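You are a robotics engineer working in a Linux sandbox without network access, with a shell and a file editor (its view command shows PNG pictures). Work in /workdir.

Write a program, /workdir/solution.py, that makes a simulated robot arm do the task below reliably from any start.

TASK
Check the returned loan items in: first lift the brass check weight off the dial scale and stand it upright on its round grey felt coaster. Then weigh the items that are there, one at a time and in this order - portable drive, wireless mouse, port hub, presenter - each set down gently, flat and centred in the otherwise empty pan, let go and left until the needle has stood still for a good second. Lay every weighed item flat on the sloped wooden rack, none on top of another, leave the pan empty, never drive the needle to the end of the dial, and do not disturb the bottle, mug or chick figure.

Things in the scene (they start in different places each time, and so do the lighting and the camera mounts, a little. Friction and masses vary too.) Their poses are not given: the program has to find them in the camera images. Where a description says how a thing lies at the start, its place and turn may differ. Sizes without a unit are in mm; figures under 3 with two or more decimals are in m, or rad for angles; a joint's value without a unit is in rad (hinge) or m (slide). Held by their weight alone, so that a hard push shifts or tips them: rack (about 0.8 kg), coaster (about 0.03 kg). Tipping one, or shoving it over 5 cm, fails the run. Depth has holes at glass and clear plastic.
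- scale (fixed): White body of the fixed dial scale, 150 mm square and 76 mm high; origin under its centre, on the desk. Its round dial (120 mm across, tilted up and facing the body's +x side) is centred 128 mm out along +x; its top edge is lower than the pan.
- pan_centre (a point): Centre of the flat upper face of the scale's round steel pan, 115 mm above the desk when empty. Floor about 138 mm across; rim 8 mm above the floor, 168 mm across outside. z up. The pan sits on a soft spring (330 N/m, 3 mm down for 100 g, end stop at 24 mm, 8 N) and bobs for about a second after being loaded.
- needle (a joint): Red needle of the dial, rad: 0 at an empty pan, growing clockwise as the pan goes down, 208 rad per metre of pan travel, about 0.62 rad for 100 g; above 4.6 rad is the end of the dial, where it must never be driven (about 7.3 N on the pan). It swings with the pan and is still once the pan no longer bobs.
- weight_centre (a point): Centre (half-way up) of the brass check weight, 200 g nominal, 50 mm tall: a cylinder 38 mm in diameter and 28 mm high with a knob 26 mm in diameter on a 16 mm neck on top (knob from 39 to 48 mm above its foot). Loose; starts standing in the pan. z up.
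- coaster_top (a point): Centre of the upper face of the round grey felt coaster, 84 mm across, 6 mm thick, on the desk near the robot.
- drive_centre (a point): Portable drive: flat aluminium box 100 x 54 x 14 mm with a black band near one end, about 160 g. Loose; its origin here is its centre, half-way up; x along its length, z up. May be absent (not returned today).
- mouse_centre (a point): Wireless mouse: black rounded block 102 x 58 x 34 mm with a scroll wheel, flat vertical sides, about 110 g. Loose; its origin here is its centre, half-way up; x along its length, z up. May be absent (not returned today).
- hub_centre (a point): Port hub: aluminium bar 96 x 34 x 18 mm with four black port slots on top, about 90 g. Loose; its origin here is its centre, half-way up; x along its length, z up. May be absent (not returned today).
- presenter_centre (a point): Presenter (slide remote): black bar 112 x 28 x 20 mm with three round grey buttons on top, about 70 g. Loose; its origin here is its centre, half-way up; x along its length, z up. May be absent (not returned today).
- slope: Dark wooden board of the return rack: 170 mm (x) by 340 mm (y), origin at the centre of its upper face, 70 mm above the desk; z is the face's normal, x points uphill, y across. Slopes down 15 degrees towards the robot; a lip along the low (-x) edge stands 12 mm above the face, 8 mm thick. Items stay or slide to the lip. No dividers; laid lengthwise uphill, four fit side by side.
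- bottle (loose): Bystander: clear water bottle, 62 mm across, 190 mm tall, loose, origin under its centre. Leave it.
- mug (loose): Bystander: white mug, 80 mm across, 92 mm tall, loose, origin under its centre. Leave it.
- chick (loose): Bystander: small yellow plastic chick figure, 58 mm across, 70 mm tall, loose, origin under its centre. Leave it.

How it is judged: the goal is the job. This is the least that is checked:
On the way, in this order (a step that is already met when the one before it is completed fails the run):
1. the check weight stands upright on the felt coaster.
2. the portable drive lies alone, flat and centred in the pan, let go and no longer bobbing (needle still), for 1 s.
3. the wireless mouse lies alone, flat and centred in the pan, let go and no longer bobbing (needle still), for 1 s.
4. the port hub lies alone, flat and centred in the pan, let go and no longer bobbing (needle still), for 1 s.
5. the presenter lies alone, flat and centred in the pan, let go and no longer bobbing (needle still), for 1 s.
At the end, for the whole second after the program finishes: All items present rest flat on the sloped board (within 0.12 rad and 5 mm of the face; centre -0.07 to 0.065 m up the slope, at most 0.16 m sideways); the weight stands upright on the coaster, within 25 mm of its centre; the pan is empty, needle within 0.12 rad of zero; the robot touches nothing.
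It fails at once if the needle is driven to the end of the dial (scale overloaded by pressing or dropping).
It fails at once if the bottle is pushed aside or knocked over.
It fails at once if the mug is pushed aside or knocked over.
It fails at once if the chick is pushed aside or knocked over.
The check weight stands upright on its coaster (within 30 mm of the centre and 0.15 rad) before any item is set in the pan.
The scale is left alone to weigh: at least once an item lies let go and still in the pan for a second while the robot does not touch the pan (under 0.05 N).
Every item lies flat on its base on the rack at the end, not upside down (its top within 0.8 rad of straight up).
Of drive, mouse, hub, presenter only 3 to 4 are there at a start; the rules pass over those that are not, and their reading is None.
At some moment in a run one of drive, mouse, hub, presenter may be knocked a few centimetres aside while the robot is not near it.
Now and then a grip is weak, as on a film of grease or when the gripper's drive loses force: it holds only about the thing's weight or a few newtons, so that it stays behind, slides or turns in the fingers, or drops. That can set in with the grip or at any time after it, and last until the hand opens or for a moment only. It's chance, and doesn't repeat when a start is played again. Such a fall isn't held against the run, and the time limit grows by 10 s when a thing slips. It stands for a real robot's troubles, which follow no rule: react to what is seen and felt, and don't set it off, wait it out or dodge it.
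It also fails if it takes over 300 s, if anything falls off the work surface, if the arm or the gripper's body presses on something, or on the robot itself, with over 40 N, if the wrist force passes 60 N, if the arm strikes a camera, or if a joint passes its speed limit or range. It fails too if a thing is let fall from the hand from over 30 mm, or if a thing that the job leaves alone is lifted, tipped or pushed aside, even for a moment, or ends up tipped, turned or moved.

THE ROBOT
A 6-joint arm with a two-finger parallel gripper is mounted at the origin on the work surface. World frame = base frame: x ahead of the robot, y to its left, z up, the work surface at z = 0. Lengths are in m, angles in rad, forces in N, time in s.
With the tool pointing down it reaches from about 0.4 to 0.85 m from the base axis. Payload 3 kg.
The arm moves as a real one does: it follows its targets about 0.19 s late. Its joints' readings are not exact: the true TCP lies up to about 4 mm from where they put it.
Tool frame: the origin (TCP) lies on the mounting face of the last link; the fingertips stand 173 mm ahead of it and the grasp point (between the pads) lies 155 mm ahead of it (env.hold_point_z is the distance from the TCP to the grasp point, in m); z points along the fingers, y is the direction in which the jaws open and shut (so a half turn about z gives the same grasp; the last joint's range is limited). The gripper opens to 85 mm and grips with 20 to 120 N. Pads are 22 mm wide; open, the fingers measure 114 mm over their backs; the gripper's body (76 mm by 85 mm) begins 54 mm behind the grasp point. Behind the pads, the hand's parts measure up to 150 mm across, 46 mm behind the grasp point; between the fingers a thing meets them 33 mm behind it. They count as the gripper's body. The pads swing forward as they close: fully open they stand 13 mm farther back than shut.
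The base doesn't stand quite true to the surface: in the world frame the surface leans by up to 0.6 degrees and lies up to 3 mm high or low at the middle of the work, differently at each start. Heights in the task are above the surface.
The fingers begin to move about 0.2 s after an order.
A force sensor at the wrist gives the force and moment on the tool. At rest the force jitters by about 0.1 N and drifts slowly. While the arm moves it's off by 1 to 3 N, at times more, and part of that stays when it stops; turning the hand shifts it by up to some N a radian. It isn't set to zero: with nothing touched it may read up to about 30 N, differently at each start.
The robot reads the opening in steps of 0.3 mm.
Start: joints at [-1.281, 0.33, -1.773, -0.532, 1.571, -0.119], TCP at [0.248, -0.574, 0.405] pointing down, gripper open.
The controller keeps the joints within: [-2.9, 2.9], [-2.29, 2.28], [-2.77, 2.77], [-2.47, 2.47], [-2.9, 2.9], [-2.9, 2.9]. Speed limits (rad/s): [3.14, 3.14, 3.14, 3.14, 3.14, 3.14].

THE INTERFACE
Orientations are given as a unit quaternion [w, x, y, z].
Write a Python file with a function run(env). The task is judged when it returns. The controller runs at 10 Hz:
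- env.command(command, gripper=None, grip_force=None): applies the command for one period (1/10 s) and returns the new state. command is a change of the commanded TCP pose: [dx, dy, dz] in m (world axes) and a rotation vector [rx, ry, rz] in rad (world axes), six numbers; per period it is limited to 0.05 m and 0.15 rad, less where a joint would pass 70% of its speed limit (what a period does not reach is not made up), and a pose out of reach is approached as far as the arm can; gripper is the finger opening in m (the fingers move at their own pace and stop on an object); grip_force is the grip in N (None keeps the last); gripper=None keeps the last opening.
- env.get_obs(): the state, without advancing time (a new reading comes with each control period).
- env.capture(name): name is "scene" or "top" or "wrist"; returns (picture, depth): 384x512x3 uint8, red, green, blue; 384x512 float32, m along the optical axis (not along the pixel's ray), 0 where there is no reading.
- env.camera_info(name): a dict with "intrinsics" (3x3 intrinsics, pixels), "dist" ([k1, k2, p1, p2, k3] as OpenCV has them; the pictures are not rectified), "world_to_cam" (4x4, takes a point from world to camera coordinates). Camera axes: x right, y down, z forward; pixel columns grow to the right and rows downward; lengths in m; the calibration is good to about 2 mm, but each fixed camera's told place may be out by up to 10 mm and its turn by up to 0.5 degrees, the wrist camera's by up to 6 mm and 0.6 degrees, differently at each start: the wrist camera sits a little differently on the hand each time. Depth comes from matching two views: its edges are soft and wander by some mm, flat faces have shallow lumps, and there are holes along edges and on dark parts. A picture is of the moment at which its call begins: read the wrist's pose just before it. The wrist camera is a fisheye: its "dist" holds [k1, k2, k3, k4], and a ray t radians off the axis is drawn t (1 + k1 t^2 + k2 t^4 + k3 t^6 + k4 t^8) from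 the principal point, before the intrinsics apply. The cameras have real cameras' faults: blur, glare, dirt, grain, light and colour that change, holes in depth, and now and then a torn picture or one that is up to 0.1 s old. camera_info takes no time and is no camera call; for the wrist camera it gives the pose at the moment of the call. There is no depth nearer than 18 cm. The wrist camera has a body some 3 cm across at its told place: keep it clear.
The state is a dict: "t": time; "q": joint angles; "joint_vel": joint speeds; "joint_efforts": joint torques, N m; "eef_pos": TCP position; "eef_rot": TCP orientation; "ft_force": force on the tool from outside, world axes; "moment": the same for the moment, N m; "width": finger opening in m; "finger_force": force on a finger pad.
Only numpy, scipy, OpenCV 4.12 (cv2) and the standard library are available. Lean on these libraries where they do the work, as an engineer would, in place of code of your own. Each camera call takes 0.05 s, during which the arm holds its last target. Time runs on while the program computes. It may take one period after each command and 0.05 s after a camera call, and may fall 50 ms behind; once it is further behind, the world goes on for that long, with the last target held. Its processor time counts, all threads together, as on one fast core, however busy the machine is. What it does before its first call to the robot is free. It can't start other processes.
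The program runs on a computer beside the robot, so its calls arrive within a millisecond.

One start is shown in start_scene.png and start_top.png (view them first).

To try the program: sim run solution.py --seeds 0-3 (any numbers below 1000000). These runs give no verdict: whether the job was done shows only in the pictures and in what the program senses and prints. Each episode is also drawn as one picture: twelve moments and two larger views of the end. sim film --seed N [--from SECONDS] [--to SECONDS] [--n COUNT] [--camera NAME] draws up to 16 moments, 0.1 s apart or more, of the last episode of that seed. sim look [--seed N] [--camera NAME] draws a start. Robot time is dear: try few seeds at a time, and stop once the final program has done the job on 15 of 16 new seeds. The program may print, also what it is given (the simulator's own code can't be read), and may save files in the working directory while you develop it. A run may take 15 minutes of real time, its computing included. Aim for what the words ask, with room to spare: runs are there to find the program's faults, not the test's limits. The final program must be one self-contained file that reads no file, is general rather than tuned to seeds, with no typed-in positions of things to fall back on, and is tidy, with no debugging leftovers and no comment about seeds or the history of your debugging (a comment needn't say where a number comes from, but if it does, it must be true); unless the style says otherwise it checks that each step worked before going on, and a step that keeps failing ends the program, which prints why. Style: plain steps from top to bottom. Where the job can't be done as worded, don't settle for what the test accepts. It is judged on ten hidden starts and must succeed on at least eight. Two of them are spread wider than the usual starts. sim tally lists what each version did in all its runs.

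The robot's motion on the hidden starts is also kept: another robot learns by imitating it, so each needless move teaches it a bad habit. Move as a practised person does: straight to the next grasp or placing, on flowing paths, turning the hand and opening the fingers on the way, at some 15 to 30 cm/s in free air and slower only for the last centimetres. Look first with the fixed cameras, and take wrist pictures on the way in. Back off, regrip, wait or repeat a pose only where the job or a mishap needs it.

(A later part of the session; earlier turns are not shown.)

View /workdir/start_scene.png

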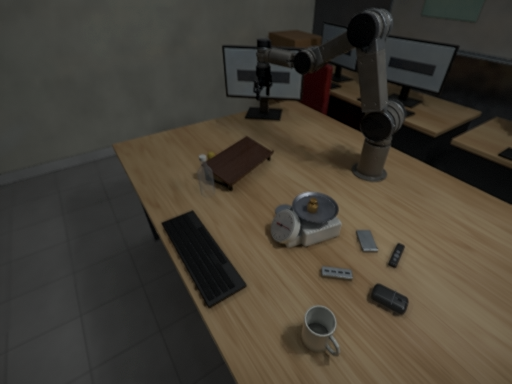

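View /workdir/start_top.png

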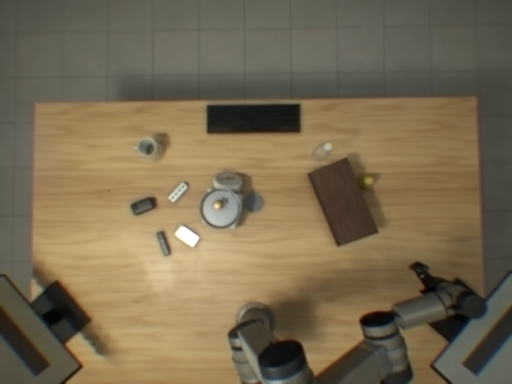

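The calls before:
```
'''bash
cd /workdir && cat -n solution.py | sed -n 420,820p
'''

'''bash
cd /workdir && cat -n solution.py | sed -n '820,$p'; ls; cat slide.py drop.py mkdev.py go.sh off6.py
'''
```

```text
   420	            grown = shape._replace(length=shape.length + 0.003, width=shape.width + 0.003)
   421	            points = top_points(grown, np.eye(4), shape.height, 0.0008)
   422	            if thing.kind is WEIGHT:
   423	                points = points[(outside(shape, points) > -0.002) & (points[:, 0] > from_x)]
   424	            marks.append(apply(pose, points))
   425	        marks = np.vstack(marks)
   426	        marks = marks[self.in_sight(marks, 0.002)]
   427	        field = edge_field(cameras.wrist().picture)
   428	        edges = self.read(field, marks[None])[0]
   429	        order = np.argsort(-edges[:, 2])
   430	        across = edges[order, 0] < 0
   431	        chosen = np.r_[order[across][:320:5], order[~across][:320:5]]
   432	        self.marks, self.edges = marks[chosen], edges[chosen, :2]
   433	
   434	    def in_sight(self, points, margin=0.0):
   435	        """Whether the camera sees points in the hand's frame clear of the palm, the knuckles and the pads."""
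   436	        eye = (HAND_TO_TOOL @ self.cameras.mount)[:3, 3]
   437	        x, y, z = np.moveaxis(points, -1, 0)
   438	        _, cross_y, cross_z = np.moveaxis(points + (eye - points) * ((0.019 - x) / (eye[0] - x))[..., None], -1, 0)
   439	        gap = np.interp(cross_z - tips_back(self.width), [0.040, 0.070], [self.width / 2, self.width / 4 + 0.003])
   440	        return (x > 0.019) | ((cross_z < 0.079 - margin) & (abs(cross_y) < gap - 0.001 - margin))
   441	
   442	    def read(self, field, points):
   443	        """The field's values at points in the hand's frame."""
   444	        pixels = self.cameras.project(np.float32(local(HAND_TO_TOOL @ self.cameras.mount, points)))
   445	        return cv2.remap(field, pixels, None, cv2.INTER_LINEAR)
   446	
   447	    def agreement(self, field, shifts):
   448	        """For each shift, how well the edges seen at the grip agree with those in the field."""
   449	        forward, down, turn = shifts.T[..., None]
   450	        x, y, z = (self.marks - self.pivot).T
   451	        points = np.stack([x * np.cos(turn) + z * np.sin(turn) + forward, y + 0 * turn,
   452	                           z * np.cos(turn) - x * np.sin(turn) - down], -1) + self.pivot
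   453	        agree = (self.read(field, points)[..., :2] * self.edges).sum(2) * self.in_sight(points)
   454	        return agree.sum(1) / (self.edges ** 2).sum() - 0.15 * abs(turn[:, 0]) - 10 * abs(forward[:, 0])
   455	
   456	    def check(self, picture):
   457	        """Look for a slide and a turn between the pads; True if the thing no longer sits as was thought."""
   458	        field = edge_field(picture)
   459	        fine = np.array(list(product(np.linspace(-0.001, 0.001, 5), np.linspace(-0.002, 0.002, 5),
   460	                                     np.linspace(-0.06, 0.06, 5))))
   461	        as_was = self.agreement(field, self.shift + fine / 3).max()
   462	        deepest = self.thing.shape.height - self.thing.kind.tips
   463	        coarse = np.array(list(product(np.arange(-0.003, 0.004, 0.0015), np.arange(0, deepest, 0.003),
   464	                                       np.arange(-0.6, 0.61, 0.1))))
   465	        scores = self.agreement(cv2.GaussianBlur(field, (0, 0), 1.2), coarse)
   466	        shifts = (coarse[np.argsort(-scores)[:4], None] + fine).reshape(-1, 3)
   467	        scores = self.agreement(field, shifts)
   468	        self.debug = as_was, scores.max(), shifts[scores.argmax()]
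   469	        if scores.max() < max(1.15 * as_was + 0.03, 0.35):
   470	            return False
   471	        self.shift = forward, down, turn = shifts[scores.argmax()]
   472	        self.pose = frame(*self.pivot + [forward, 0, -down], tilt=(0, turn)) @ frame(*-self.pivot) @ self.first_pose
   473	        return True
   474	
   475	
   476	def edge_field(picture):
   477	    """For each pixel the direction of its edge as a doubled angle, so either side may be bright, and its strength."""
   478	    roots = cv2.GaussianBlur(cv2.sqrt(np.float32(picture) + 10), (0, 0), 0.8)
   479	    gx, gy = cv2.Sobel(roots, -1, 1, 0), cv2.Sobel(roots, -1, 0, 1)
   480	    xx, yy, xy = (cv2.transform(g, np.ones((1, 3))) for g in (gx * gx, gy * gy, gx * gy))
   481	    return cv2.merge([(xx - yy) / (xx + yy + 8), 2 * xy / (xx + yy + 8), xx + yy])
   482	
   483	
   484	def level(view, surface, region, tilt=True):
   485	    """The surface's frame moved onto the lowest broad face seen in the region round its origin."""
   486	    p = local(surface, view.points)
   487	    p = p[abs(p[:, 2]) < 0.025]
   488	    p = p[outside(region, p) < 0]
   489	    counts, edges = np.histogram(p[:, 2], 25, (-0.025, 0.025))
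   490	    counts = np.convolve(counts, [1, 1, 1], "same")
   491	    if counts.max() < 80:
   492	        return None
   493	    z = edges[np.argmax(counts > 0.3 * counts.max())] + 0.001
   494	    for _ in range(3):
   495	        face = p[abs(p[:, 2] - z) < 0.004]
   496	        z = np.median(face[:, 2])
   497	    if tilt and np.linalg.eigvalsh(np.cov(face[:, :2].T))[0] > 0.02 ** 2:
   498	        return surface @ fit_plane(face, 0.002)
   499	    return surface @ frame(z=z)
   500	
   501	
   502	def find(view, guess, shape, reach, turn=np.pi / 2, others=()):
   503	    """Fit a shape that lies on the plane of `guess`, within `reach` and `turn` of it."""
   504	    cell, rim = 0.005, 0.012
   505	    radius = np.hypot(shape.length, shape.width) / 2 + rim
   506	    span = reach + radius
   507	    p, eye = local(guess, view.points), local(guess, view.eye)
   508	    p = p[(abs(p[:, :2]) < span + 0.04).all(1) & (p[:, 2] < shape.height + 0.016)]
   509	    for other_shape, pose in others:
   510	        p = p[(outside(other_shape, local(inv(guess) @ pose, p)) > 0.004) | (p[:, 2] < 0.004)]
   511	    # Each ray is drawn where it crosses the height of the brim, which takes out the parallax.
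   512	    xy = eye[:2] + (p[:, :2] - eye[:2]) * ((shape.brim - eye[2]) / (p[:, 2] - eye[2]))[:, None]
   513	    fill = np.clip((p[:, 2] - shape.foot) / (shape.height - shape.foot), 0, 1)
   514	
   515	    half, free = int(radius / cell) + 1, int(reach / cell) + 1
   516	    size = 2 * (half + free) + 1
   517	    corner = np.full(2, -size * cell / 2)
   518	    centres = cell_centres(corner, size, cell)
   519	    filled, count = rasterise(xy, fill, corner, size, cell)
   520	    signed = np.float32(2 * filled - (count > 0))
   521	    stencil, places = centres[free:-free, free:-free], centres[half:-half, half:-half]
   522	    away = np.linalg.norm(places, axis=-1)
   523	    best = -np.inf
   524	    for yaw in np.linspace(-turn, turn, 2 * int(turn / 0.17) + 1) * (turn >= 0.17):
   525	        gap = outside(shape, stencil, yaw=yaw)
   526	        inner, ring = gap < 0, (gap > 0.002) & (gap < rim)
   527	        score = (cv2.matchTemplate(signed, np.float32(inner / inner.sum()), cv2.TM_CCORR)
   528	                 - cv2.matchTemplate(filled, np.float32(ring / ring.sum()), cv2.TM_CCORR)
   529	                 - 0.5 * away - 9 * (away > reach + cell))
   530	        if score.max() > best:
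   531	            best, start = score.max(), np.r_[places.reshape(-1, 2)[score.argmax()], yaw]
   532	
   533	    edge = abs(outside(shape, xy, *start)) < rim
   534	    edge_xy, edge_fill = xy[edge], fill[edge]
   535	
   536	    def model(points, place):
   537	        return 0.5 - 0.5 * np.tanh(outside(shape, points, *place) / (2 * view.blur))
   538	
   539	    place = least_squares(lambda q: np.r_[model(edge_xy, q) - edge_fill, (q - start) / [0.01, 0.01, 0.2]],
   540	                          start, x_scale=[1, 1, 20], ftol=1e-3, max_nfev=12).x
   541	    gap = outside(shape, xy, *place)
   542	    near, core = gap < rim * 0.75, gap < -min(0.008, shape.width / 4)
   543	    if core.sum() < 3:
   544	        return Match(guess, 1.0, 0.0, 0.0)
   545	    misfit = np.sqrt(np.mean((model(xy[near], place) - fill[near]) ** 2))
   546	    seen = (count[outside(shape, centres, *place) < 0] > 0).mean()
   547	    return Match(guess @ frame(place[0], place[1], 0, place[2]), misfit, seen, np.median(p[core, 2]) - shape.height)
   548	
   549	
   550	# ---------------------------------------------------------------- the first look
   551	
   552	MAP = np.array([0.0, -0.8]), 268, 0.006     # corner, size and cell of the desk's height map
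   553	
   554	
   555	def height_map(view):
   556	    """Heights over the desk, with cells that have no point filled from their neighbours."""
   557	    heights, count = rasterise(view.points[:, :2], view.points[:, 2], *MAP)
   558	    weight = cv2.blur((count > 0).astype(np.float32), (3, 3))
   559	    return np.where(count > 0, heights, cv2.blur(heights, (3, 3)) / np.maximum(weight, 0.01)), weight > 0.01
   560	
   561	
   562	def peak(score):
   563	    return cell_centres(*MAP).reshape(-1, 2)[score.argmax()]
   564	
   565	
   566	def disc_mean(image, radius):
   567	    n = 2 * round(radius / MAP[2]) + 1
   568	    kernel = cv2.getStructuringElement(cv2.MORPH_ELLIPSE, (n, n)).astype(np.float32)
   569	    return cv2.filter2D(image.astype(np.float32), -1, kernel / kernel.sum())
   570	
   571	
   572	def find_pan(view):
   573	    heights, _ = height_map(view)
   574	    guess = frame(*peak(disc_mean(abs(heights - 0.13) < 0.035, 0.08)))
   575	    match = find(view, guess, PAN, 0.03, 0)
   576	    if match.misfit > 0.3:
   577	        raise Failure("the scale's pan is not to be seen")
   578	    return match.pose
   579	
   580	
   581	def find_rack(view):
   582	    """The board is the largest patch that slopes by about 15 degrees at the right height."""
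   583	    heights, _ = height_map(view)
   584	    slope = np.hypot(*np.gradient(cv2.GaussianBlur(heights, (0, 0), 1.5), MAP[2]))
   585	    labels, _ = ndimage.label((abs(heights - 0.07) < 0.03) & (abs(slope - 0.27) < 0.15))
   586	    patch = labels == 1 + np.bincount(labels.ravel(), minlength=2)[1:].argmax()
   587	    if patch.sum() * MAP[2] ** 2 < 0.008:
   588	        return None
   589	    xy = cell_centres(*MAP)[patch]
   590	    face = frame(*xy.mean(0)) @ fit_plane(np.c_[xy - xy.mean(0), heights[patch]], 0.003)
   591	    match = find(view, face @ frame(yaw=np.arctan2(-face[1, 2], -face[0, 2])), BOARD, 0.08, 0)
   592	    return level(view, match.pose, BOARD) if match.misfit < 0.3 else None
   593	
   594	
   595	def find_items(view, found):
   596	    """Fit every kind of item not yet found to each new small low patch on the desk; gives (cost, kind, pose)."""
   597	    heights, known = height_map(view)
   598	    broad = ndimage.grey_opening(np.uint8((heights > 0.009) | ~known), 17) > 0
   599	    low = ndimage.binary_opening((heights > 0.009) & (heights < 0.042) & ~broad, np.ones((3, 3)))
   600	    score, centres, fits = disc_mean(low, 0.04), cell_centres(*MAP), []
   601	    for _ in range(9):
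   602	        if score.max() < 0.2:
   603	            break
   604	        spot = peak(score)
   605	        score[np.linalg.norm(centres - spot, axis=-1) < 0.07] = 0
   606	        if any(distance(frame(*spot), pose) < 0.05 for pose in found.values()):
   607	            continue
   608	        near = (abs(view.points[:, :2] - spot) < 0.13).all(1)
   609	        patch = view._replace(points=view.points[near], colours=view.colours[near])
   610	        brightness = patch.colours.mean(1)
   611	        for kind in (kind for kind in ITEMS if kind not in found):
   612	            match = find(patch, frame(*spot), kind.shape, 0.035)
   613	            top = outside(kind.shape, local(match.pose, patch.points)) < -0.004
   614	            if match.seen > 0.4 and top.any():
   615	                black = np.median(brightness[top]) < 0.75 * np.median(brightness)
   616	                cost = match.misfit + 0.05 * (black != kind.black) + 10 * max(abs(match.rise) - 0.003, 0)
   617	                fits.append((cost, kind, match.pose))
   618	    return sorted(fits, key=lambda fit: fit[0])
   619	
   620	
   621	def find_coaster(view, pan):
   622	    """The disc that stands a little over the desk and is greyer than the wood round it."""
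   623	    heights, known = height_map(view)
   624	    red, _, blue = view.colours.T
   625	    grey, count = rasterise(view.points[:, :2], (blue - red) / (blue + red + 20), *MAP)
   626	    free = ndimage.binary_erosion(known & (heights < 0.011), iterations=2) & (count > 0)
   627	    inner, outer = disc_mean(free, 0.036), disc_mean(free, 0.066)
   628	    score = 0
   629	    for image, full in ((heights, 0.006), (grey, 0.25)):
   630	        contrast = (disc_mean(image * free, 0.036) / np.maximum(inner, 0.3)
   631	                    - disc_mean(image * free, 0.066) / np.maximum(outer, 0.1))
   632	        score = score + np.minimum(contrast / full, 1)
   633	    score *= (inner > 0.4) & (np.linalg.norm(cell_centres(*MAP) - pan[:2, 3], axis=-1) < 0.55)
   634	    return score.max(), frame(*peak(score))
   635	
   636	
   637	def find_clutter(view, modelled):
   638	    """The upper points of all that stands on the desk, but for the (shape, pose) pairs given."""
   639	    heights, _ = height_map(view)
   640	    points = np.dstack([cell_centres(*MAP), heights])[ndimage.binary_opening(heights > 0.012, np.ones((2, 2)))]
   641	    for shape, pose in modelled:
   642	        p, margin = local(pose, points), 0.0 if shape is PAN else 0.012
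   643	        points = points[(outside(shape, p) > margin) | (p[:, 2] > 0.09)]
   644	    # Only the cap of the clear bottle gives depth: its body is put under it.
   645	    cap = points[points[:, 2] > 0.16]
   646	    while len(cap):
   647	        same = np.linalg.norm(cap[:, :2] - cap[cap[:, 2].argmax(), :2], axis=1) < 0.05
   648	        points = np.vstack([points, top_points(BOTTLE, frame(*cap[same, :2].mean(0)), BOTTLE.height, 0.01)])
   649	        cap = cap[~same]
   650	    return points
   651	
   652	
   653	class Thing:
   654	    def __init__(self, kind, pose, on):
   655	        self.kind, self.name, self.shape = kind, kind.name, kind.shape
   656	        self.pose = pose
   657	        self.on = on            # flat on the "desk", "pan", "rack" or "coaster", or else "askew"
   658	        self.in_view = False    # the hand is over it and has just measured it
   659	        self.strayed = False    # it got where it is by a mishap
   660	
   661	
   662	class Scene:
   663	    """Where everything is, from a first look with the fixed cameras."""
   664	
   665	    def __init__(self, cameras):
   666	        views = {}
   667	        for name, count in (("top", 3), ("scene", 2)):
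   668	            view = cameras.fixed(name, count)
   669	            cameras.correction[name] = inv(fit_plane(view.points[abs(view.points[:, 2]) < 0.03][::9], 0.004))
   670	            views[name] = moved(view, cameras.correction[name])
   671	        top = views["top"]
   672	        self.desk = np.eye(4)
   673	        self.pan = find_pan(top) @ frame(z=PAN_HEIGHT)
   674	        self.rack = find_rack(top)
   675	        if self.rack is None:
   676	            raise Failure("the rack is not to be seen")
   677	        from_side = find_rack(views["scene"])
   678	        shift = np.eye(4) if from_side is None else frame(*(self.rack - from_side)[:2, 3])
   679	        cameras.correction["scene"] = shift @ cameras.correction["scene"]
   680	        side = moved(views["scene"], shift)
   681	
   682	        self.weight = Thing(WEIGHT, find(top, self.pan @ frame(z=-WEIGHT.mass * PAN_SAG), KNOB, 0.05, 0).pose, "pan")
   683	        found = {}
   684	        for view, limit in ((top, 0.22), (side, 0.18)):
   685	            if len(found) < len(ITEMS):
   686	                for cost, kind, pose in find_items(view, found):
   687	                    if cost < limit and kind not in found and all(distance(pose, p) > 0.04 for p in found.values()):
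   688	                        found[kind] = pose
   689	        self.items = [Thing(kind, found[kind], "desk") for kind in ITEMS if kind in found]
   690	        if len(self.items) < 3:
   691	            raise Failure(f"only {len(self.items)} items are to be seen")
   692	
   693	        score, coaster = find_coaster(top, self.pan)
   694	        if score < 0.65:
   695	            score, coaster = max((score, coaster), find_coaster(side, self.pan), key=lambda c: c[0])
   696	        if score < 0.45:
   697	            raise Failure("the coaster is not to be seen")
   698	        self.coaster = coaster @ frame(z=COASTER.height)
   699	        self.clutter = find_clutter(top, [(PAN, self.pan), (BOARD, self.rack)] + self.others(self.weight))
   700	
   701	    def move(self, shift, cameras):
   702	        """Carry all that the fixed cameras saw, and will see, over to where the wrist camera puts it."""
   703	        self.desk, self.pan = shift @ self.desk, shift @ self.pan
   704	        self.rack, self.coaster = shift @ self.rack, shift @ self.coaster
   705	        self.clutter = apply(shift, self.clutter)
   706	        for thing in self.things():
   707	            thing.pose = shift @ thing.pose
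   708	        for name in cameras.correction:
   709	            cameras.correction[name] = shift @ cameras.correction[name]
   710	
   711	    def things(self):
   712	        return [self.weight] + self.items
   713	
   714	    def others(self, thing):
   715	        return [(other.shape, other.pose) for other in self.things() if other is not thing]
   716	
   717	    def obstacles(self, thing, over=None):
   718	        """Upper points of everything but the thing itself and the face that the hand works over."""
   719	        pan = top_points(PAN._replace(length=0.172, width=0.172, corner=0.086), self.pan, 0.0)
   720	        rim = outside(PAN, local(self.pan, pan)) > -0.012
   721	        faces = {"pan": pan[~rim], "rack": top_points(BOARD, self.rack, 0.0, 0.012),
   722	                 "coaster": top_points(COASTER, self.coaster, 0.0)}
   723	        parts = [self.clutter, pan[rim] + [0, 0, 0.008],
   724	                 top_points(LIP, self.rack @ frame(LIP_X - LIP.length / 2), LIP.height)]
   725	        parts += [top_points(shape, pose, shape.height) for shape, pose in self.others(thing)]
   726	        return np.vstack(parts + [points for name, points in faces.items() if name != over])
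   727	
   728	    def under(self, point):
   729	        """The support below a point."""
   730	        for name, shape in (("pan", PAN), ("rack", BOARD), ("coaster", COASTER)):
   731	            if outside(shape, local(getattr(self, name), point)) < 0:
   732	                return name
   733	        return "desk"
   734	
   735	    def support(self, view, on, pose):
   736	        """The frame of a support's face under a pose, as the view shows it; None if it does not."""
   737	        if on == "pan":
   738	            return level(view, self.pan @ frame(z=-0.003), PAN_FLOOR, tilt=False)
   739	        if on == "rack":
   740	            return level(view, self.rack, BOARD._replace(length=0.14, width=0.32))
   741	        desk = level(view, laid_on(self.desk, pose), DESK_PATCH)
   742	        return desk @ frame(z=COASTER.height) if on == "coaster" and desk is not None else desk
   743	
   744	    def match_flat(self, view, thing, on, near, reach, turn):
   745	        """The thing's match flat on a support, near a pose; None if it is not seen there."""
   746	        face = self.support(view, on, near)
   747	        if face is None:
   748	            return None
   749	        shape, turn = (KNOB, 0) if thing is self.weight else (thing.shape, turn)
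   750	        match = find(view, laid_on(face, near), shape, reach, turn, self.others(thing) if on != "pan" else ())
   751	        return match if fits(match, view) else None
   752	
   753	    def sight(self, view, thing, reach, turn):
   754	        """The thing's pose, if it is seen much where and as it is thought to lie."""
   755	        if thing.on == "askew":
   756	            return self.locate(view, thing, reach + 0.03)[0]
   757	        match = self.match_flat(view, thing, thing.on, thing.pose, reach, turn)
   758	        return match.pose if match else None
   759	
   760	    def locate(self, view, thing, reach):
   761	        """Pose and support of a thing, looked for among the patches that nothing else explains."""
   762	        corner, size, cell = MAP
   763	        known = np.float32(apply(self.desk, np.dstack([cell_centres(*MAP), np.zeros((size, size))]))[..., 2])
   764	        tops = self.obstacles(thing)
   765	        np.maximum.at(known, tuple(np.clip((tops[:, :2] - corner) // cell, 0, size - 1).astype(int).T), tops[:, 2])
   766	        cells = tuple(np.clip((view.points[:, :2] - corner) // cell, 0, size - 1).astype(int).T)
   767	        above = view.points[:, 2] - cv2.dilate(known, np.ones((3, 3)))[cells]
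   768	        loose = (above > 0.005) & (above < 0.08) & (np.linalg.norm(view.points[:, :2] - thing.pose[:2, 3], axis=1) < reach + 0.06)
   769	        marked = rasterise(view.points[:, :2], loose, *MAP)[0] > 0.5
   770	        patches, count = ndimage.label(ndimage.binary_opening(ndimage.binary_closing(marked), np.ones((3, 3))))
   771	        best = 1.0, None, None
   772	        for label in 1 + np.argsort(-np.bincount(patches.ravel())[1:])[:4]:
   773	            points = view.points[loose & (patches[cells] == label)]
   774	            if len(points) < 20:
   775	                continue
   776	            centre = points.mean(0)
   777	            on = self.under(centre)
   778	            match = self.match_flat(view, thing, on, frame(*centre), 0.04, np.pi / 2)
   779	            if thing is not self.weight:
   780	                top = frame(*centre) @ fit_plane(points - centre, view.blur) @ frame(z=-thing.shape.height)
   781	                if match is None and top[2, 2] > np.cos(0.6):
   782	                    upper = thing.shape._replace(foot=thing.shape.height - 0.012, brim=thing.shape.height - 0.003)
   783	                    match, on = find(view, top, upper, 0.04), "askew"
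   784	            if match and fits(match, view) and match.seen > 0.5 and match.misfit < best[0]:
   785	                best = match.misfit, match.pose, on
   786	        return best[1:]
   787	
   788	
   789	def moved(view, shift):
   790	    return view._replace(points=apply(shift, view.points), eye=apply(shift, view.eye))
   791	
   792	
   793	def laid_on(face, pose):
   794	    """The pose laid flat on a face."""
   795	    near = inv(face) @ pose
   796	    return face @ frame(*near[:2, 3], 0, np.arctan2(near[1, 0], near[0, 0]))
   797	
   798	
   799	def fits(match, view):
   800	    """Whether a match is good; one seen aslant, with its side faces showing, may be rougher."""
   801	    x, y, z = local(match.pose, view.eye)
   802	    return (match.misfit < 0.2 + 0.1 * min(np.hypot(x, y) / z, 0.8) and match.seen > 0.25
   803	            and abs(match.rise) < 0.002 + 1.5 * view.blur)
   804	
   805	
   806	# ---------------------------------------------------------------- where to take hold and let go
   807	
   808	Grasp = namedtuple("Grasp", "cost hand boxes opening gap", defaults=(None,))
   809	Spot = namedtuple("Spot", "cost hand boxes pose")
   810	
   811	
   812	def surroundings(view, thing):
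   813	    """Upper points of what a wrist view shows close round a thing; low ones count only if nearly touched."""
   814	    p = local(thing.pose, view.points)
   815	    p = p[(outside(thing.shape, p) > 0.012) | (p[:, 2] > thing.shape.height + 0.01)]
   816	    grid = np.full(2, -0.12), 48, 0.005
   817	    heights, count = rasterise(p[:, :2], p[:, 2], *grid)
   818	    heights -= 0.009 * (heights < 0.012)
   819	    return apply(thing.pose, np.dstack([cell_centres(*grid), heights])[count > 1])
   820
```

```text
   820	
   821	
   822	def plan_grasp(scene, thing, now, then, view=None):
   823	    """A clear grasp across the thing, near its middle, with little turning from yaw `now` and on to `then`."""
   824	    width, tips = thing.shape.width, thing.kind.tips
   825	    if thing is scene.weight:
   826	        yaws, shifts, leans = now - yaw_of(thing.pose) + np.arange(12) * np.pi / 6, (0,), (0,)
   827	    else:
   828	        yaws, shifts, leans = (0, np.pi), (0, 0.012, -0.012, 0.024, -0.024, 0.036, -0.036), (0, 0.25, -0.25)
   829	    raises = [up for up in (0, 0.004, 0.009) if up == 0 or (thing.strayed and tips + up < thing.shape.height - 0.004)]
   830	    holds = [(40 * abs(shift) + 5 * abs(lean) + 100 * up,
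   831	              frame(shift, 0, tips + up + 0.011 * abs(lean), tilt=(0, lean)) @ frame(z=-tips_back(width)))
   832	             for shift, lean, up in product(shifts, leans, raises)]
   833	    options = []
   834	    for yaw, spare in product(yaws, (0.024, 0.016, 0.011)):
   835	        base = thing.pose @ frame(yaw=yaw)
   836	        turning = 0.3 * abs(yaw_of(base) - then) + (3 if thing.in_view else 0.35) * abs(yaw_of(base) - now)
   837	        boxes = hand_boxes(width + spare)
   838	        boxes[0, 3] = tips_back(width)
   839	        options += [Grasp(cost + turning + 80 * (0.024 - spare), base @ hold, boxes, width + spare)
   840	                    for cost, hold in holds]
   841	    obstacles = scene.obstacles(thing, thing.on)
   842	    obstacles = obstacles[(local(thing.pose, obstacles)[:, 2] > 0.003)
   843	                          & (outside(thing.shape, local(thing.pose, obstacles)) > 0)]
   844	    if view is not None and thing.on != "pan":
   845	        obstacles = np.vstack([obstacles, surroundings(view, thing)])
   846	    grasp, gap = choose(options, obstacles, 0.010)
   847	    if grasp is None or (gap < -0.004 and thing.in_view):
   848	        raise Failure(f"there is no room for the hand round the {thing.name}")
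   849	    return grasp._replace(gap=gap)
   850	
   851	
   852	def plan_spot(scene, hold, on, now, arriving=False):
   853	    """Where to lay the held thing, with little turning from yaw `now` (none to speak of once arriving)."""
   854	    shape, held = hold.thing.shape, hold.pose
   855	    obstacles = scene.obstacles(hold.thing, on)
   856	    turn_cost, wanted = (3 if arriving else 0.3), 0.010
   857	    if on == "pan":
   858	        now = now if arriving else (now + yaw_of(scene.rack)) / 2
   859	        floor = scene.pan @ frame(z=-hold.thing.kind.mass * PAN_SAG)
   860	        poses = [(0, floor @ frame(yaw=now - yaw_of(floor) + turn)) for turn in (0, 0.5, -0.5, 1, -1)]
   861	    elif on == "coaster":
   862	        away = (scene.coaster - scene.pan)[:2, 3] / distance(scene.coaster, scene.pan)
   863	        top = scene.coaster @ frame(z=0.001, yaw=now - yaw_of(scene.coaster))
   864	        poses = [(60 * shift, frame(*away * shift) @ top @ frame(yaw=turn))
   865	                 for shift, turn in product((0, 0.006, 0.012), np.arange(18) * np.pi / 9)]
   866	        wanted = 0.016
   867	    else:
   868	        # The rack is filled from the end that is farther from the bottle, each item just off the lip.
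   869	        tall = local(scene.rack, scene.clutter[scene.clutter[:, 2] > 0.15])
   870	        side = np.sign(tall[np.linalg.norm(tall, axis=1).argmin(), 1]) if len(tall) else 1
   871	        x, y, z = local(scene.rack, obstacles).T
   872	        taken = side * y[(abs(x) < -LIP_X - 0.003) & (abs(y) < BOARD.width / 2) & (z > 0.008)]
   873	        end = BOARD.width / 2 - shape.width / 2 - 0.012
   874	        free = [y for y in np.arange(-end, end, 0.003) if (abs(taken - y) > shape.width / 2 + 0.02).all()]
   875	        low = LIP_X + shape.length / 2 + 0.008
   876	        poses = [(20 * (y + end + up / 4), scene.rack @ frame(low + up, side * y, 0.001, yaw))
   877	                 for y, up, yaw in product(free[:25] + free[25::4], (0, 0.02, 0.04), (0, np.pi))]
   878	        wanted = 0.004
   879	    load = [held[0, 3], shape.length / 2, shape.width / 2, held[2, 3] - abs(held[2, 0]) * shape.length / 2]
   880	    boxes = np.vstack([hand_boxes(shape.width + RELEASE), load])
   881	    hands = [pose @ inv(held) for _, pose in poses]
   882	    options = [Spot(cost + turn_cost * abs(yaw_of(hand) - now), hand, boxes, pose)
   883	               for (cost, pose), hand in zip(poses, hands)]
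   884	    spot, gap = choose(options, obstacles[local(getattr(scene, on), obstacles)[:, 2] > 0.013], wanted)
   885	    if spot is None or gap < -0.002:
   886	        raise Failure(f"there is no room for the {hold.thing.name} on the {on}")
   887	    return spot
   888	
   889	
   890	# ---------------------------------------------------------------- the job
   891	
   892	class Job:
   893	    def __init__(self, env):
   894	        self.arm = Arm(env)
   895	        self.cameras = Cameras(env, self.arm)
   896	        if not any(self.cameras.calibrate_wrist() for _ in range(TRIES)):
   897	            raise Failure("the wrist camera does not show the hand's outline")
   898	        self.scene = Scene(self.cameras)
   899	        self.hold = None
   900	        self.dropped = False
   901	
   902	    def say(self, text):
   903	        print(f"{self.arm.state['t']:5.1f} s  {text}")
   904	
   905	    def yaw(self):
   906	        return self.arm.lead[3]
   907	
   908	    def slipped(self):
   909	        return self.hold is not None and self.arm.state["width"] < self.hold.width - 0.003
   910	
   911	    def carried(self):
   912	        """How far the held thing has been taken from where it lay."""
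   913	        return np.linalg.norm((self.arm.hand() @ self.hold.first_pose - self.hold.thing.pose)[:3, 3])
   914	
   915	    def gives(self):
   916	        """Whether the thing has slipped or, for the first time, the fingers have lost their force."""
   917	        return self.slipped() or (self.arm.weakest < GRIP_FORCE / 2 and not self.hold.doubtful)
   918	
   919	    # ---- moves
   920	
   921	    def set_off(self, goal, boxes, height, low):
   922	        """Lay a route to `height` over the goal, which then runs on down to `low` over it."""
   923	        obstacles = self.scene.obstacles(self.hold.thing if self.hold else None)
   924	        self.arm.go(*path(self.arm.lead_frame(), goal, boxes, obstacles, height), (goal @ frame(z=low), NEAR))
   925	
   926	    def arrived(self):
   927	        """Whether the route has reached its last leg, straight down, or a slip cuts it short."""
   928	        return len(self.arm.route) <= 1 or self.slipped()
   929	
   930	    def look_down(self, measure):
   931	        """Follow the route; as the hand starts down, give what `measure` makes of a wrist view, and that view.
   932	
   933	        Two pictures are taken. A late one shows things too low, so the one that puts them higher counts.
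   934	        """
   935	        self.arm.run(until=self.arrived)
   936	        if self.slipped():
   937	            return None, None
   938	        self.arm.wait(3)
   939	        results = []
   940	        for _ in range(2):
   941	            self.arm.step()
   942	            view = self.cameras.wrist()
   943	            pose = measure(view)
   944	            if pose is not None:
   945	                results.append((pose, view))
   946	        return max(results, key=lambda result: result[0][2, 3], default=(None, view))
   947	
   948	    def lower(self, goal, over, slow_from, speed, limit, unless=lambda: False):
   949	        """Line up at `over` above the goal and go down; False if the wrist feels more than `limit` first."""
   950	        arm = self.arm
   951	        over = min(over, local(goal, arm.lead[:3])[2])
   952	        arm.go((goal @ frame(z=over), NEAR), (goal @ frame(z=min(slow_from, over)), NEAR), (goal, speed))
   953	        forces = [arm.state["ft_force"] @ goal[:3, 2]]
   954	
   955	        def stopped():
   956	            forces.append(arm.state["ft_force"] @ goal[:3, 2])
   957	            return unless() or forces[-1] - np.median(forces[:6]) > limit
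   958	
   959	        if arm.run(until=stopped):
   960	            arm.halt(arm.hand() @ frame(z=0.0015))
   961	            return False
   962	        return True
   963	
   964	    def rise(self, thing, height):
   965	        """Draw the hand back to `height` over a thing; returns while it still covers the last of the way."""
   966	        arm = self.arm
   967	        start = arm.lead_frame()
   968	        up = start @ frame(z=max(thing.shape.height + height - local(thing.pose, start[:3, 3])[2], 0))
   969	        arm.go((up, 0.2))
   970	        arm.run(until=lambda: np.linalg.norm((arm.hand() - up)[:3, 3]) < 0.03)
   971	
   972	    # ---- picking
   973	
   974	    def pick(self, thing, then):
   975	        """Take hold of a thing, wherever it lies; `then` is the yaw the hand is headed for afterwards."""
   976	        arm, scene, top = self.arm, self.scene, thing.shape.height
   977	        for _ in range(TRIES + 2):
   978	            grasp = plan_grasp(scene, thing, self.yaw(), then)
   979	            if not thing.in_view:
   980	                self.set_off(grasp.hand, grasp.boxes, top + 0.12, top + 0.035)
   981	                arm.wait(3)
   982	                arm.opening = grasp.opening
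   983	                pose, view = self.look_down(lambda v: scene.sight(v, thing, 0.09, np.pi / 2 if thing.strayed else 0.7))
   984	                if pose is None:
   985	                    self.search(thing)
   986	                    continue
   987	                off = inv(thing.pose) @ pose
   988	                thing.pose = pose
   989	                if np.hypot(*off[:2, 3]) > 0.025 or abs(off[1, 0]) > 0.3:
   990	                    self.say(f"the {thing.name} has moved")
   991	                    continue
   992	                thing.in_view = True
   993	                grasp = plan_grasp(scene, thing, self.yaw(), then, view)
   994	            thing.in_view = False
   995	            arm.opening = grasp.opening
   996	            tight = thing.on == "askew" or grasp.gap < 0.002
   997	            slow_from, speed = (0.035, FEEL) if tight else (0.010, SLOW)
   998	            if self.lower(grasp.hand, top + 0.03, slow_from, speed, 5.0) and self.close_on(thing, grasp):
   999	                thing.strayed = False
  1000	                return
  1001	            self.say(f"no good hold of the {thing.name}")
  1002	            thing.strayed = True
  1003	        raise Failure(f"the {thing.name} could not be picked up")
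  1004	
  1005	    def close_on(self, thing, grasp):
  1006	        """Close the fingers, afresh if the grip feels weak; False, with the hand open, if they miss."""
  1007	        arm = self.arm
  1008	        for _ in range(3):
  1009	            arm.opening = 0.0
  1010	            for _ in range(9):
  1011	                arm.step()
  1012	                if arm.state["finger_force"] > GRIP_FORCE / 2:
  1013	                    break
  1014	            arm.step()
  1015	            width, firm = arm.state["width"], arm.state["finger_force"] > GRIP_FORCE / 2
  1016	            on_it = abs(width - thing.shape.width) < 0.004
  1017	            if on_it and firm:
  1018	                arm.rest_here()
  1019	                arm.weakest = GRIP_FORCE
  1020	                # The pads have centred the thing between them and turned it into line.
  1021	                held = inv(arm.hand()) @ thing.pose
  1022	                pose = frame(held[0, 3], 0, held[2, 3], tilt=(0, np.arctan2(held[0, 2], held[2, 2])))
  1023	                self.hold = Hold(self.cameras, thing, pose, width)
  1024	                return True
  1025	            self.open_to(grasp.opening)
  1026	            if not on_it:
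  1027	                break
  1028	        return False
  1029	
  1030	    def open_to(self, opening):
  1031	        self.arm.opening = opening
  1032	        for _ in range(12):
  1033	            self.arm.step()
  1034	            if self.arm.state["width"] > opening - 0.006:
  1035	                return
  1036	        raise Failure("the fingers do not open")
  1037	
  1038	    # ---- placing
  1039	
  1040	    def hold_shifted(self, picture):
  1041	        """Check the hold by feel and by sight; True if the thing now sits otherwise."""
  1042	        hold, arm = self.hold, self.arm
  1043	        shifted = hold.check(picture)
  1044	        if (shifted or arm.weakest < GRIP_FORCE / 2) and not hold.doubtful:
  1045	            self.say(f"the grip on the {hold.thing.name} has given")
  1046	            hold.doubtful = True
  1047	        return shifted
  1048	
  1049	    def put(self, thing, on):
  1050	        """Carry the held thing to a support and let go of it there; False if it slips on the way."""
  1051	        arm, scene, hold = self.arm, self.scene, self.hold
  1052	        heights = (0.045, 0.03) if on == "pan" else (0.115, 0.04)
  1053	        spot = plan_spot(scene, hold, on, self.yaw())
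  1054	        self.set_off(spot.hand, spot.boxes, *heights)
  1055	        arm.run(until=lambda: self.gives() or self.arrived() or self.carried() > 0.03)
  1056	        if self.gives():
  1057	            return False
  1058	        arm.run(until=lambda: self.arrived() or distance(arm.hand(), spot.hand) < 0.24)
  1059	        if not self.arrived() and self.hold_shifted(self.cameras.wrist().picture):
  1060	            spot = plan_spot(scene, hold, on, self.yaw())
  1061	            self.set_off(spot.hand, spot.boxes, *heights)
  1062	        view = self.look_at_support(spot, on)
  1063	        if self.slipped():
  1064	            return False
  1065	        arm.step()
  1066	        self.hold_shifted(view.picture)
  1067	        spot = plan_spot(scene, hold, on, self.yaw(), arriving=True)
  1068	
  1069	        if not self.set_down(spot.hand, on) and self.gives():
  1070	            return False
  1071	        thing.pose, thing.on = spot.pose, on
  1072	        self.let_go()
  1073	        return True
  1074	
  1075	    def set_down(self, goal, on):
  1076	        """Lower the held thing. One that may have shifted is lowered until it is felt to touch."""
  1077	        weight, doubtful = 9.81 * self.hold.thing.kind.mass, self.hold.doubtful
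  1078	        if on == "pan":
  1079	            return self.lower(goal, 0.04, 0.035 if doubtful else 0.02, SLOW, weight + 1.8, self.gives)
  1080	        if doubtful:
  1081	            return self.lower(goal @ frame(z=-0.008), 0.05, 0.035, FEEL, weight + 2.5, self.gives)
  1082	        return self.lower(goal, 0.035, 0.012, SLOW, weight + 3.0, self.gives)
  1083	
  1084	    def look_at_support(self, spot, on):
  1085	        """Finish the carry, measuring the coaster or the rack with what lies on it; gives the last wrist view."""
  1086	        scene = self.scene
  1087	        if on == "pan":
  1088	            self.arm.run(until=self.arrived)
  1089	            self.arm.step()
  1090	            return self.cameras.wrist()
< truncated lines 272-320 >
...         arm.go(*path(arm.lead_frame(), stand, hand_boxes(MAX_OPENING), self.scene.obstacles(None), 0))
  1140	            arm.run()
  1141	            arm.wait(2)
  1142	            for look in (cameras.wrist, lambda: cameras.fixed("top", 3), lambda: cameras.fixed("scene", 3)):
  1143	                pose, on = self.scene.locate(look(), thing, 0.4)
  1144	                if pose is not None:
  1145	                    thing.pose, thing.on, thing.in_view, thing.strayed = pose, on, False, True
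  1146	                    self.say(f"found the {thing.name} " + (on if on == "askew" else f"on the {on}"))
  1147	                    return
  1148	        raise Failure(f"the {thing.name} is not to be found lying on its base")
  1149	
  1150	    def after_slip(self, thing):
  1151	        """Stop, and deal with a thing that has slipped in the fingers, stayed behind or fallen."""
  1152	        arm, hold = self.arm, self.hold
  1153	        just_lifted, slipped_at = self.carried() < 0.07, arm.hand()
  1154	        arm.brake()
  1155	        for _ in range(8):
  1156	            width = arm.state["width"]
  1157	            arm.step()
  1158	            if abs(arm.state["width"] - width) < 0.001:
  1159	                break
  1160	        if arm.state["width"] > 0.012 and arm.state["finger_force"] > 0.3:
  1161	            self.say(f"the grip on the {thing.name} has given")
  1162	            hold.width, hold.doubtful = arm.state["width"], True
  1163	            if not just_lifted:
  1164	                return
  1165	            self.set_down(thing.pose @ inv(hold.first_pose), thing.on)      # back where it lay, to grip afresh
  1166	            self.open_to(thing.shape.width + RELEASE)
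  1167	        else:
  1168	            self.say(f"the {thing.name} has slipped out of the fingers")
  1169	            arm.opening = thing.shape.width + RELEASE
  1170	        self.hold, thing.strayed = None, True
  1171	        if not just_lifted:
  1172	            self.dropped = True
  1173	            thing.pose = laid_on(self.scene.desk, slipped_at)
  1174	            self.search(thing)
  1175	
  1176	    def bring(self, thing, on):
  1177	        """Pick a thing up and lay it on a support, starting again if it slips."""
  1178	        for _ in range(TRIES):
  1179	            if self.hold is None:
  1180	                self.pick(thing, self.yaw() if on == "coaster" else yaw_of(self.scene.rack))
  1181	            if self.put(thing, on):
  1182	                return
  1183	            self.after_slip(thing)
  1184	            if on != "pan" and self.hold is None and self.lies_well(thing):
  1185	                return
  1186	        raise Failure(f"the {thing.name} keeps slipping")
  1187	
  1188	    # ---- the steps
  1189	
  1190	    def measure_scale(self):
  1191	        """Go over the check weight and, on the way, measure the rack, the desk, the pan and the weight."""
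  1192	        scene, weight = self.scene, self.scene.weight
  1193	
  1194	        def measure(view):
  1195	            desk = scene.support(view, "desk", scene.pan)
  1196	            match = None if desk is None else find(view, desk, PAN, 0.04, 0)
  1197	            return match.pose if match and match.misfit < 0.3 and match.seen > 0.4 else None
  1198	
  1199	        for _ in range(TRIES):
  1200	            grasp = plan_grasp(scene, weight, self.yaw(), 0)
  1201	            self.arm.opening = grasp.opening
  1202	            self.set_off(grasp.hand, grasp.boxes, 0.17, 0.085)
  1203	            rack = self.measure_rack_in_passing()
  1204	            pan, view = self.look_down(measure)
  1205	            if pan is not None:
  1206	                scene.move(pan @ frame(z=PAN_HEIGHT) @ inv(scene.pan), self.cameras)
  1207	                scene.rack = scene.rack if rack is None else rack
  1208	                pose = scene.sight(view, weight, 0.05, 0)
  1209	                if pose is not None:
  1210	                    weight.pose, weight.in_view = pose, True
  1211	                return
  1212	        raise Failure("the wrist camera does not find the pan")
  1213	
  1214	    def measure_rack_in_passing(self):
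  1215	        """The middle one of three fits of the rack, made as it comes into the wrist camera's view."""
  1216	        arm, rack, poses = self.arm, self.scene.rack, []
  1217	        arm.run(until=lambda: self.arrived() or local(arm.hand(), rack[:3, 3])[0] > 0.0)
  1218	        while len(poses) < 3 and not self.arrived():
  1219	            view = self.cameras.wrist()
  1220	            arm.step()
  1221	            face = self.scene.support(view, "rack", rack)
  1222	            match = None if face is None else find(view, face, BOARD, 0.04, 0)
  1223	            if match and match.misfit < 0.25 and match.seen > 0.6:
  1224	                poses.append(match.pose)
  1225	            arm.step()
  1226	        return min(poses, key=lambda a: sum(distance(a, b) for b in poses), default=None)
  1227	
  1228	    def lies_well(self, thing):
  1229	        """Whether a thing lies where it belongs in the end, with room to spare."""
  1230	        if thing is self.scene.weight:
  1231	            return thing.on == "coaster" and distance(thing.pose, self.scene.coaster) < 0.018
  1232	        x, y, _ = local(self.scene.rack, thing.pose[:3, 3])
  1233	        return thing.on == "rack" and -0.06 < x < 0.055 and abs(y) < 0.152
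  1234	
  1235	    def put_away(self, thing, on):
  1236	        """Bring a thing to its last place, and check it there as the hand draws back."""
  1237	        for _ in range(TRIES):
  1238	            self.bring(thing, on)
  1239	            self.rise(thing, 0.09)
  1240	            pose = self.scene.sight(self.cameras.wrist(), thing, 0.06, 0.35)
  1241	            if pose is None:
  1242	                self.search(thing)
  1243	            else:
  1244	                thing.pose = pose
  1245	            if self.lies_well(thing):
  1246	                self.say(f"the {thing.name} is on the {on}")
  1247	                return
  1248	        raise Failure(f"the {thing.name} will not stay on the {on}")
  1249	
  1250	    def wait_until_still(self):
  1251	        """Watch the pan, with which the needle swings, until it has stood for a good second; gives the last view."""
  1252	        readings = []
  1253	        for _ in range(40):
  1254	            view = self.cameras.wrist()
  1255	            floor = self.scene.support(view, "pan", self.scene.pan)
  1256	            if floor is not None:
  1257	                readings.append((self.arm.state["t"], floor[2, 3]))
  1258	                while np.ptp([z for _, z in readings]) > 0.0005:
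  1259	                    readings.pop(0)
  1260	                if readings[-1][0] - readings[0][0] > 1.1:
  1261	                    return view
  1262	            self.arm.wait(2 if len(readings) % 2 else 1)
  1263	        raise Failure("the pan does not come to rest")
  1264	
  1265	    def weigh(self, item):
  1266	        """Lay an item in the pan, leave it until the needle is still, and check that it lies flat and centred."""
  1267	        for _ in range(TRIES):
  1268	            self.bring(item, "pan")
  1269	            self.rise(item, 0.065)
  1270	            view = self.wait_until_still()
  1271	            self.arm.rest_here()
  1272	            pose = self.scene.sight(view, item, 0.04, 0.35)
  1273	            if pose is None:
  1274	                self.search(item)
  1275	            else:
  1276	                item.pose, item.in_view = pose, True
  1277	            if item.on == "pan" and distance(item.pose, self.scene.pan) < 0.009:
  1278	                self.say(f"the {item.name} is weighed")
  1279	                return
  1280	            self.say(f"the {item.name} does not lie flat and centred in the pan")
  1281	        raise Failure(f"the {item.name} will not lie flat and centred in the pan")
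  1282	
  1283	    def check_all(self):
  1284	        """See that every item is still on the rack, and after a fall the weight on its coaster; put back what is not."""
  1285	        self.arm.run()
  1286	        looks = self.cameras.wrist, lambda: self.cameras.fixed("scene", 2), lambda: self.cameras.fixed("top", 2)
  1287	        for thing in self.scene.things() if self.dropped else self.scene.items:
  1288	            poses = (self.scene.sight(look(), thing, 0.06, 0.35) for look in looks)
  1289	            pose = next((pose for pose in poses if pose is not None), None)
  1290	            if pose is None:
  1291	                self.search(thing)
  1292	            else:
  1293	                thing.pose = pose
  1294	            if not self.lies_well(thing):
  1295	                self.put_away(thing, "coaster" if thing is self.scene.weight else "rack")
  1296	                self.arm.run()
  1297	
  1298	
  1299	def run(env):
  1300	    try:
  1301	        job = Job(env)
  1302	        job.say("found: " + ", ".join(item.name for item in job.scene.items))
  1303	        job.measure_scale()
  1304	        job.put_away(job.scene.weight, "coaster")
  1305	        for item in job.scene.items:
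  1306	            job.weigh(item)
  1307	            job.put_away(item, "rack")
  1308	        job.check_all()
  1309	        job.say("done")
  1310	    except Failure as failure:
  1311	        print(f"stopped: {failure}")
ba.py
data
dev.py
drop.py
fk.py
fk2.py
go.sh
mkdev.py
off1.py
off2.py
off3.py
off4.py
off5.py
off6.py
off7.py
pics
probe0.py
probe1.py
probe2.py
probe3.py
show.py
slide.py
solution.py
start_scene.png
start_top.png
stat.py
tr.py
v0.py
v1.py
v2.py
v3.py
v4.py
v5.py
v6.py
x.py
x1.py
import random
HOLDS=[]
_hinit=Hold.__init__
def hinit(self,cameras,thing,pose,width):
    _hinit(self,cameras,thing,pose,width);self.ref=len(PICS)-1;self.truth=(0,0)
    j=JOB[0];arm=j.arm
    if SLIDES and (c:=SLIDES.pop(0)):
        dz,p=c;j.open_to(width+.012);arm.wait(1);h=arm.lead_frame();piv=frame(z=tips_back(width)+.004)
        new=h@frame(z=dz)@piv@frame(tilt=(0,p))@inv(piv)
        arm.go((new,.05));arm.run();arm.opening=0;arm.wait(7);arm.rest_here();arm.weakest=20;self.width=arm.state['width']
        self.truth=inv(arm.hand())@h@pose
        EV.append('SLIDE %s truth %s'%(c,coords(frame(1)@self.truth)))
Hold.__init__=hinit
_check=Hold.check
def check(self,pic):
    r=_check(self,pic);i=max(k for k,p in enumerate(PICS) if p[3][0] is pic)
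    HOLDS.append((self.thing.name,self.first_pose,self.width,self.ref,i,self.truth,self.cameras.mount));pickle.dump(HOLDS,open('data/last/holds.pkl','wb'))
    EV.append('%5.1f check pic%d %s %s %s'%(LOG[-1]['t'],i,r,np.round(self.debug[:2],2),np.round(coords(frame(1)@self.pose)-[1,0,0,0,0,0],4)))
    if FORCE_DOUBT and not isinstance(self.truth,tuple): self.pose=self.truth;self.doubtful=True
    return r
Hold.check=check
_h2=Hold.__init__
ST={'n':None}
def h2(self,*a):
    _h2(self,*a);ST['n']=DROPS.pop(0) if DROPS else None;ST['w']=self.width
Hold.__init__=h2
def setup(w):
    def hook(g,f):
        if ST['n'] is not None:
            ST['n']-=1
            if -2<=ST['n']<0: return ST['w']+.004,f
            if ST['n']<-2: ST['n']=None
        return g,f
    w.hook=hook
# builds dev.py = solution + logging wrapper
import sys
extra=open(sys.argv[1]).read() if len(sys.argv)>1 else ''
open('dev.py','w').write(open('solution.py').read()+'''

import pickle,time,traceback,os
LOG=[];PICS=[];EV=[]
class W:
    def __init__(s,e): s.e=e;s.hold_point_z=e.hold_point_z;s.hook=None
    def get_obs(s): return s.e.get_obs()
    def camera_info(s,c): return s.e.camera_info(c)
    def command(s,c,g=None,f=None):
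        if s.hook: g,f=s.hook(g,f)
        o=s.e.command(c,g,f);LOG.append(dict(o,cmd=np.array(c),g=g,f=f));return o
    def capture(s,c):
        o=s.e.get_obs();i=s.e.camera_info(c);p=s.e.capture(c);PICS.append((c,o,i,p));return p
_find=find
def find(view,guess,shape,reach,*a,**k):
    m=_find(view,guess,shape,reach,*a,**k)
    if LOG: EV.append('%5.1f pic%d find %dx%d d=%s mis %.2f seen %.2f rise %.1f z %.1f'%(LOG[-1]['t'],len(PICS)-1,shape.length*1e3,shape.width*1e3,np.round(np.r_[local(guess,m.pose[:3,3])[:2]*1e3,57*(inv(guess)@m.pose)[1,0]],1),m.misfit,m.seen,m.rise*1e3,m.pose[2,3]*1e3))
    return m
_choose=choose
def choose(o,ob,w):
    b,g=_choose(o,ob,w)
    if b is not None: EV.append('%5.1f choose %s cost %.2f gap %.1f %s'%(LOG[-1]['t'] if LOG else 0,type(b).__name__,b.cost,g*1e3,np.round(coords(b.hand),3)))
    return b,g
_init=Job.__init__
JOB=[]
def init(self,env): JOB.append(self);_init(self,env)
Job.__init__=init
_say=Job.say
def say(self,t): EV.append('%5.1f ## %s'%(self.arm.state['t'],t));_say(self,t)
Job.say=say
def setup(w): pass
'''+extra+'''
_run=run
def run(env):
    w=W(env);setup(w)
    try: _run(w)
    except Exception: print(traceback.format_exc())
    finally:
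        open('data/last/ev.txt','w').write('\\n'.join(EV)+'\\n');pickle.dump(LOG,open('data/last/log.pkl','wb'))
        for i,p in enumerate(PICS): pickle.dump(p,open('data/last/%d.pkl'%i,'wb'))
''')
#!/bin/bash
for s in "$@"; do rm -rf data/last data/r$s; mkdir data/last; sim run dev.py --seeds $s; mv data/last data/r$s; done
from off1 import *
import cv2,sys
ims=[];fi=S.find_items;fc=S.find_coaster
def f2(v,found):
    r=fi(v,found);LOGF.append(r);return r
def c2(v,p):
    r=fc(v,p);LOGC.append(round(float(r[0]),2));return r
S.find_items=f2;S.find_coaster=c2
for i in list(range(100,130))+(list(range(12)) if len(sys.argv)>1 else []):
    LOGF=[];LOGC=[]
    env,arm,cam=load(i);ok=cam.calibrate_wrist()
    try: sc=S.Scene(cam)
    except S.Failure as e: print(i,e);continue
    txt=''
    for it in sc.items:
        own=[c for c,k,p in LOGF[0] if k is it.kind and S.distance(p,it.pose)<.03];riv=[c for c,k,p in LOGF[0] if k is not it.kind and S.distance(p,it.pose)<.04]
        g=S.plan_grasp(sc,it,-1.1,-1.1);txt+=' %s %.2f/%.2f g%d'%(it.name[0],min(own+[9]),min(riv+[9]),min(g.gap*1e3,99))
    false=[round(float(min([c for c,k,p in F if all(S.distance(p,it.pose)>.04 for it in sc.items)]+[9])),2) for F in LOGF]
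    tall=sc.clutter[sc.clutter[:,2]>.15]
    print(i,ok,np.round((cam.mount-cam.told_mount)[:3,3]*1e3),txt,'false',false,'coaster',LOGC,'tall',len(tall),'fold %.3f'%S.fourth_joint(sc.coaster)[0])
    im=env.d['top'][0][0][...,::-1].copy();im=cv2.resize(im,None,fx=2,fy=2);info=env.d['top_info']
    def px(P):
        Q=S.apply(info['world_to_cam']@S.inv(cam.correction['top']),np.atleast_2d(P));return np.int32(2*(Q@info['intrinsics'].T)[:,:2]/Q[:,2:])
    for it in sc.items: cv2.putText(im,it.name[0].upper(),tuple(px(it.pose[:3,3])[0]+[10,-8]),0,.7,(0,0,255),2)
    for P in (sc.coaster,sc.weight.pose,sc.rack): cv2.circle(im,tuple(px(P[:3,3])[0]),3,(0,255,0),-1)
    for u in px(tall): im[u[1],u[0]]=(255,0,0)
    im=im[240:600,220:820];cv2.putText(im,str(i),(5,20),0,.7,(255,255,255),2);ims.append(cv2.resize(im,None,fx=.66,fy=.66,interpolation=cv2.INTER_AREA))
cv2.imwrite('pics/v.png',np.vstack([np.hstack(ims[i:i+5]) for i in range(0,30,5)]))
```

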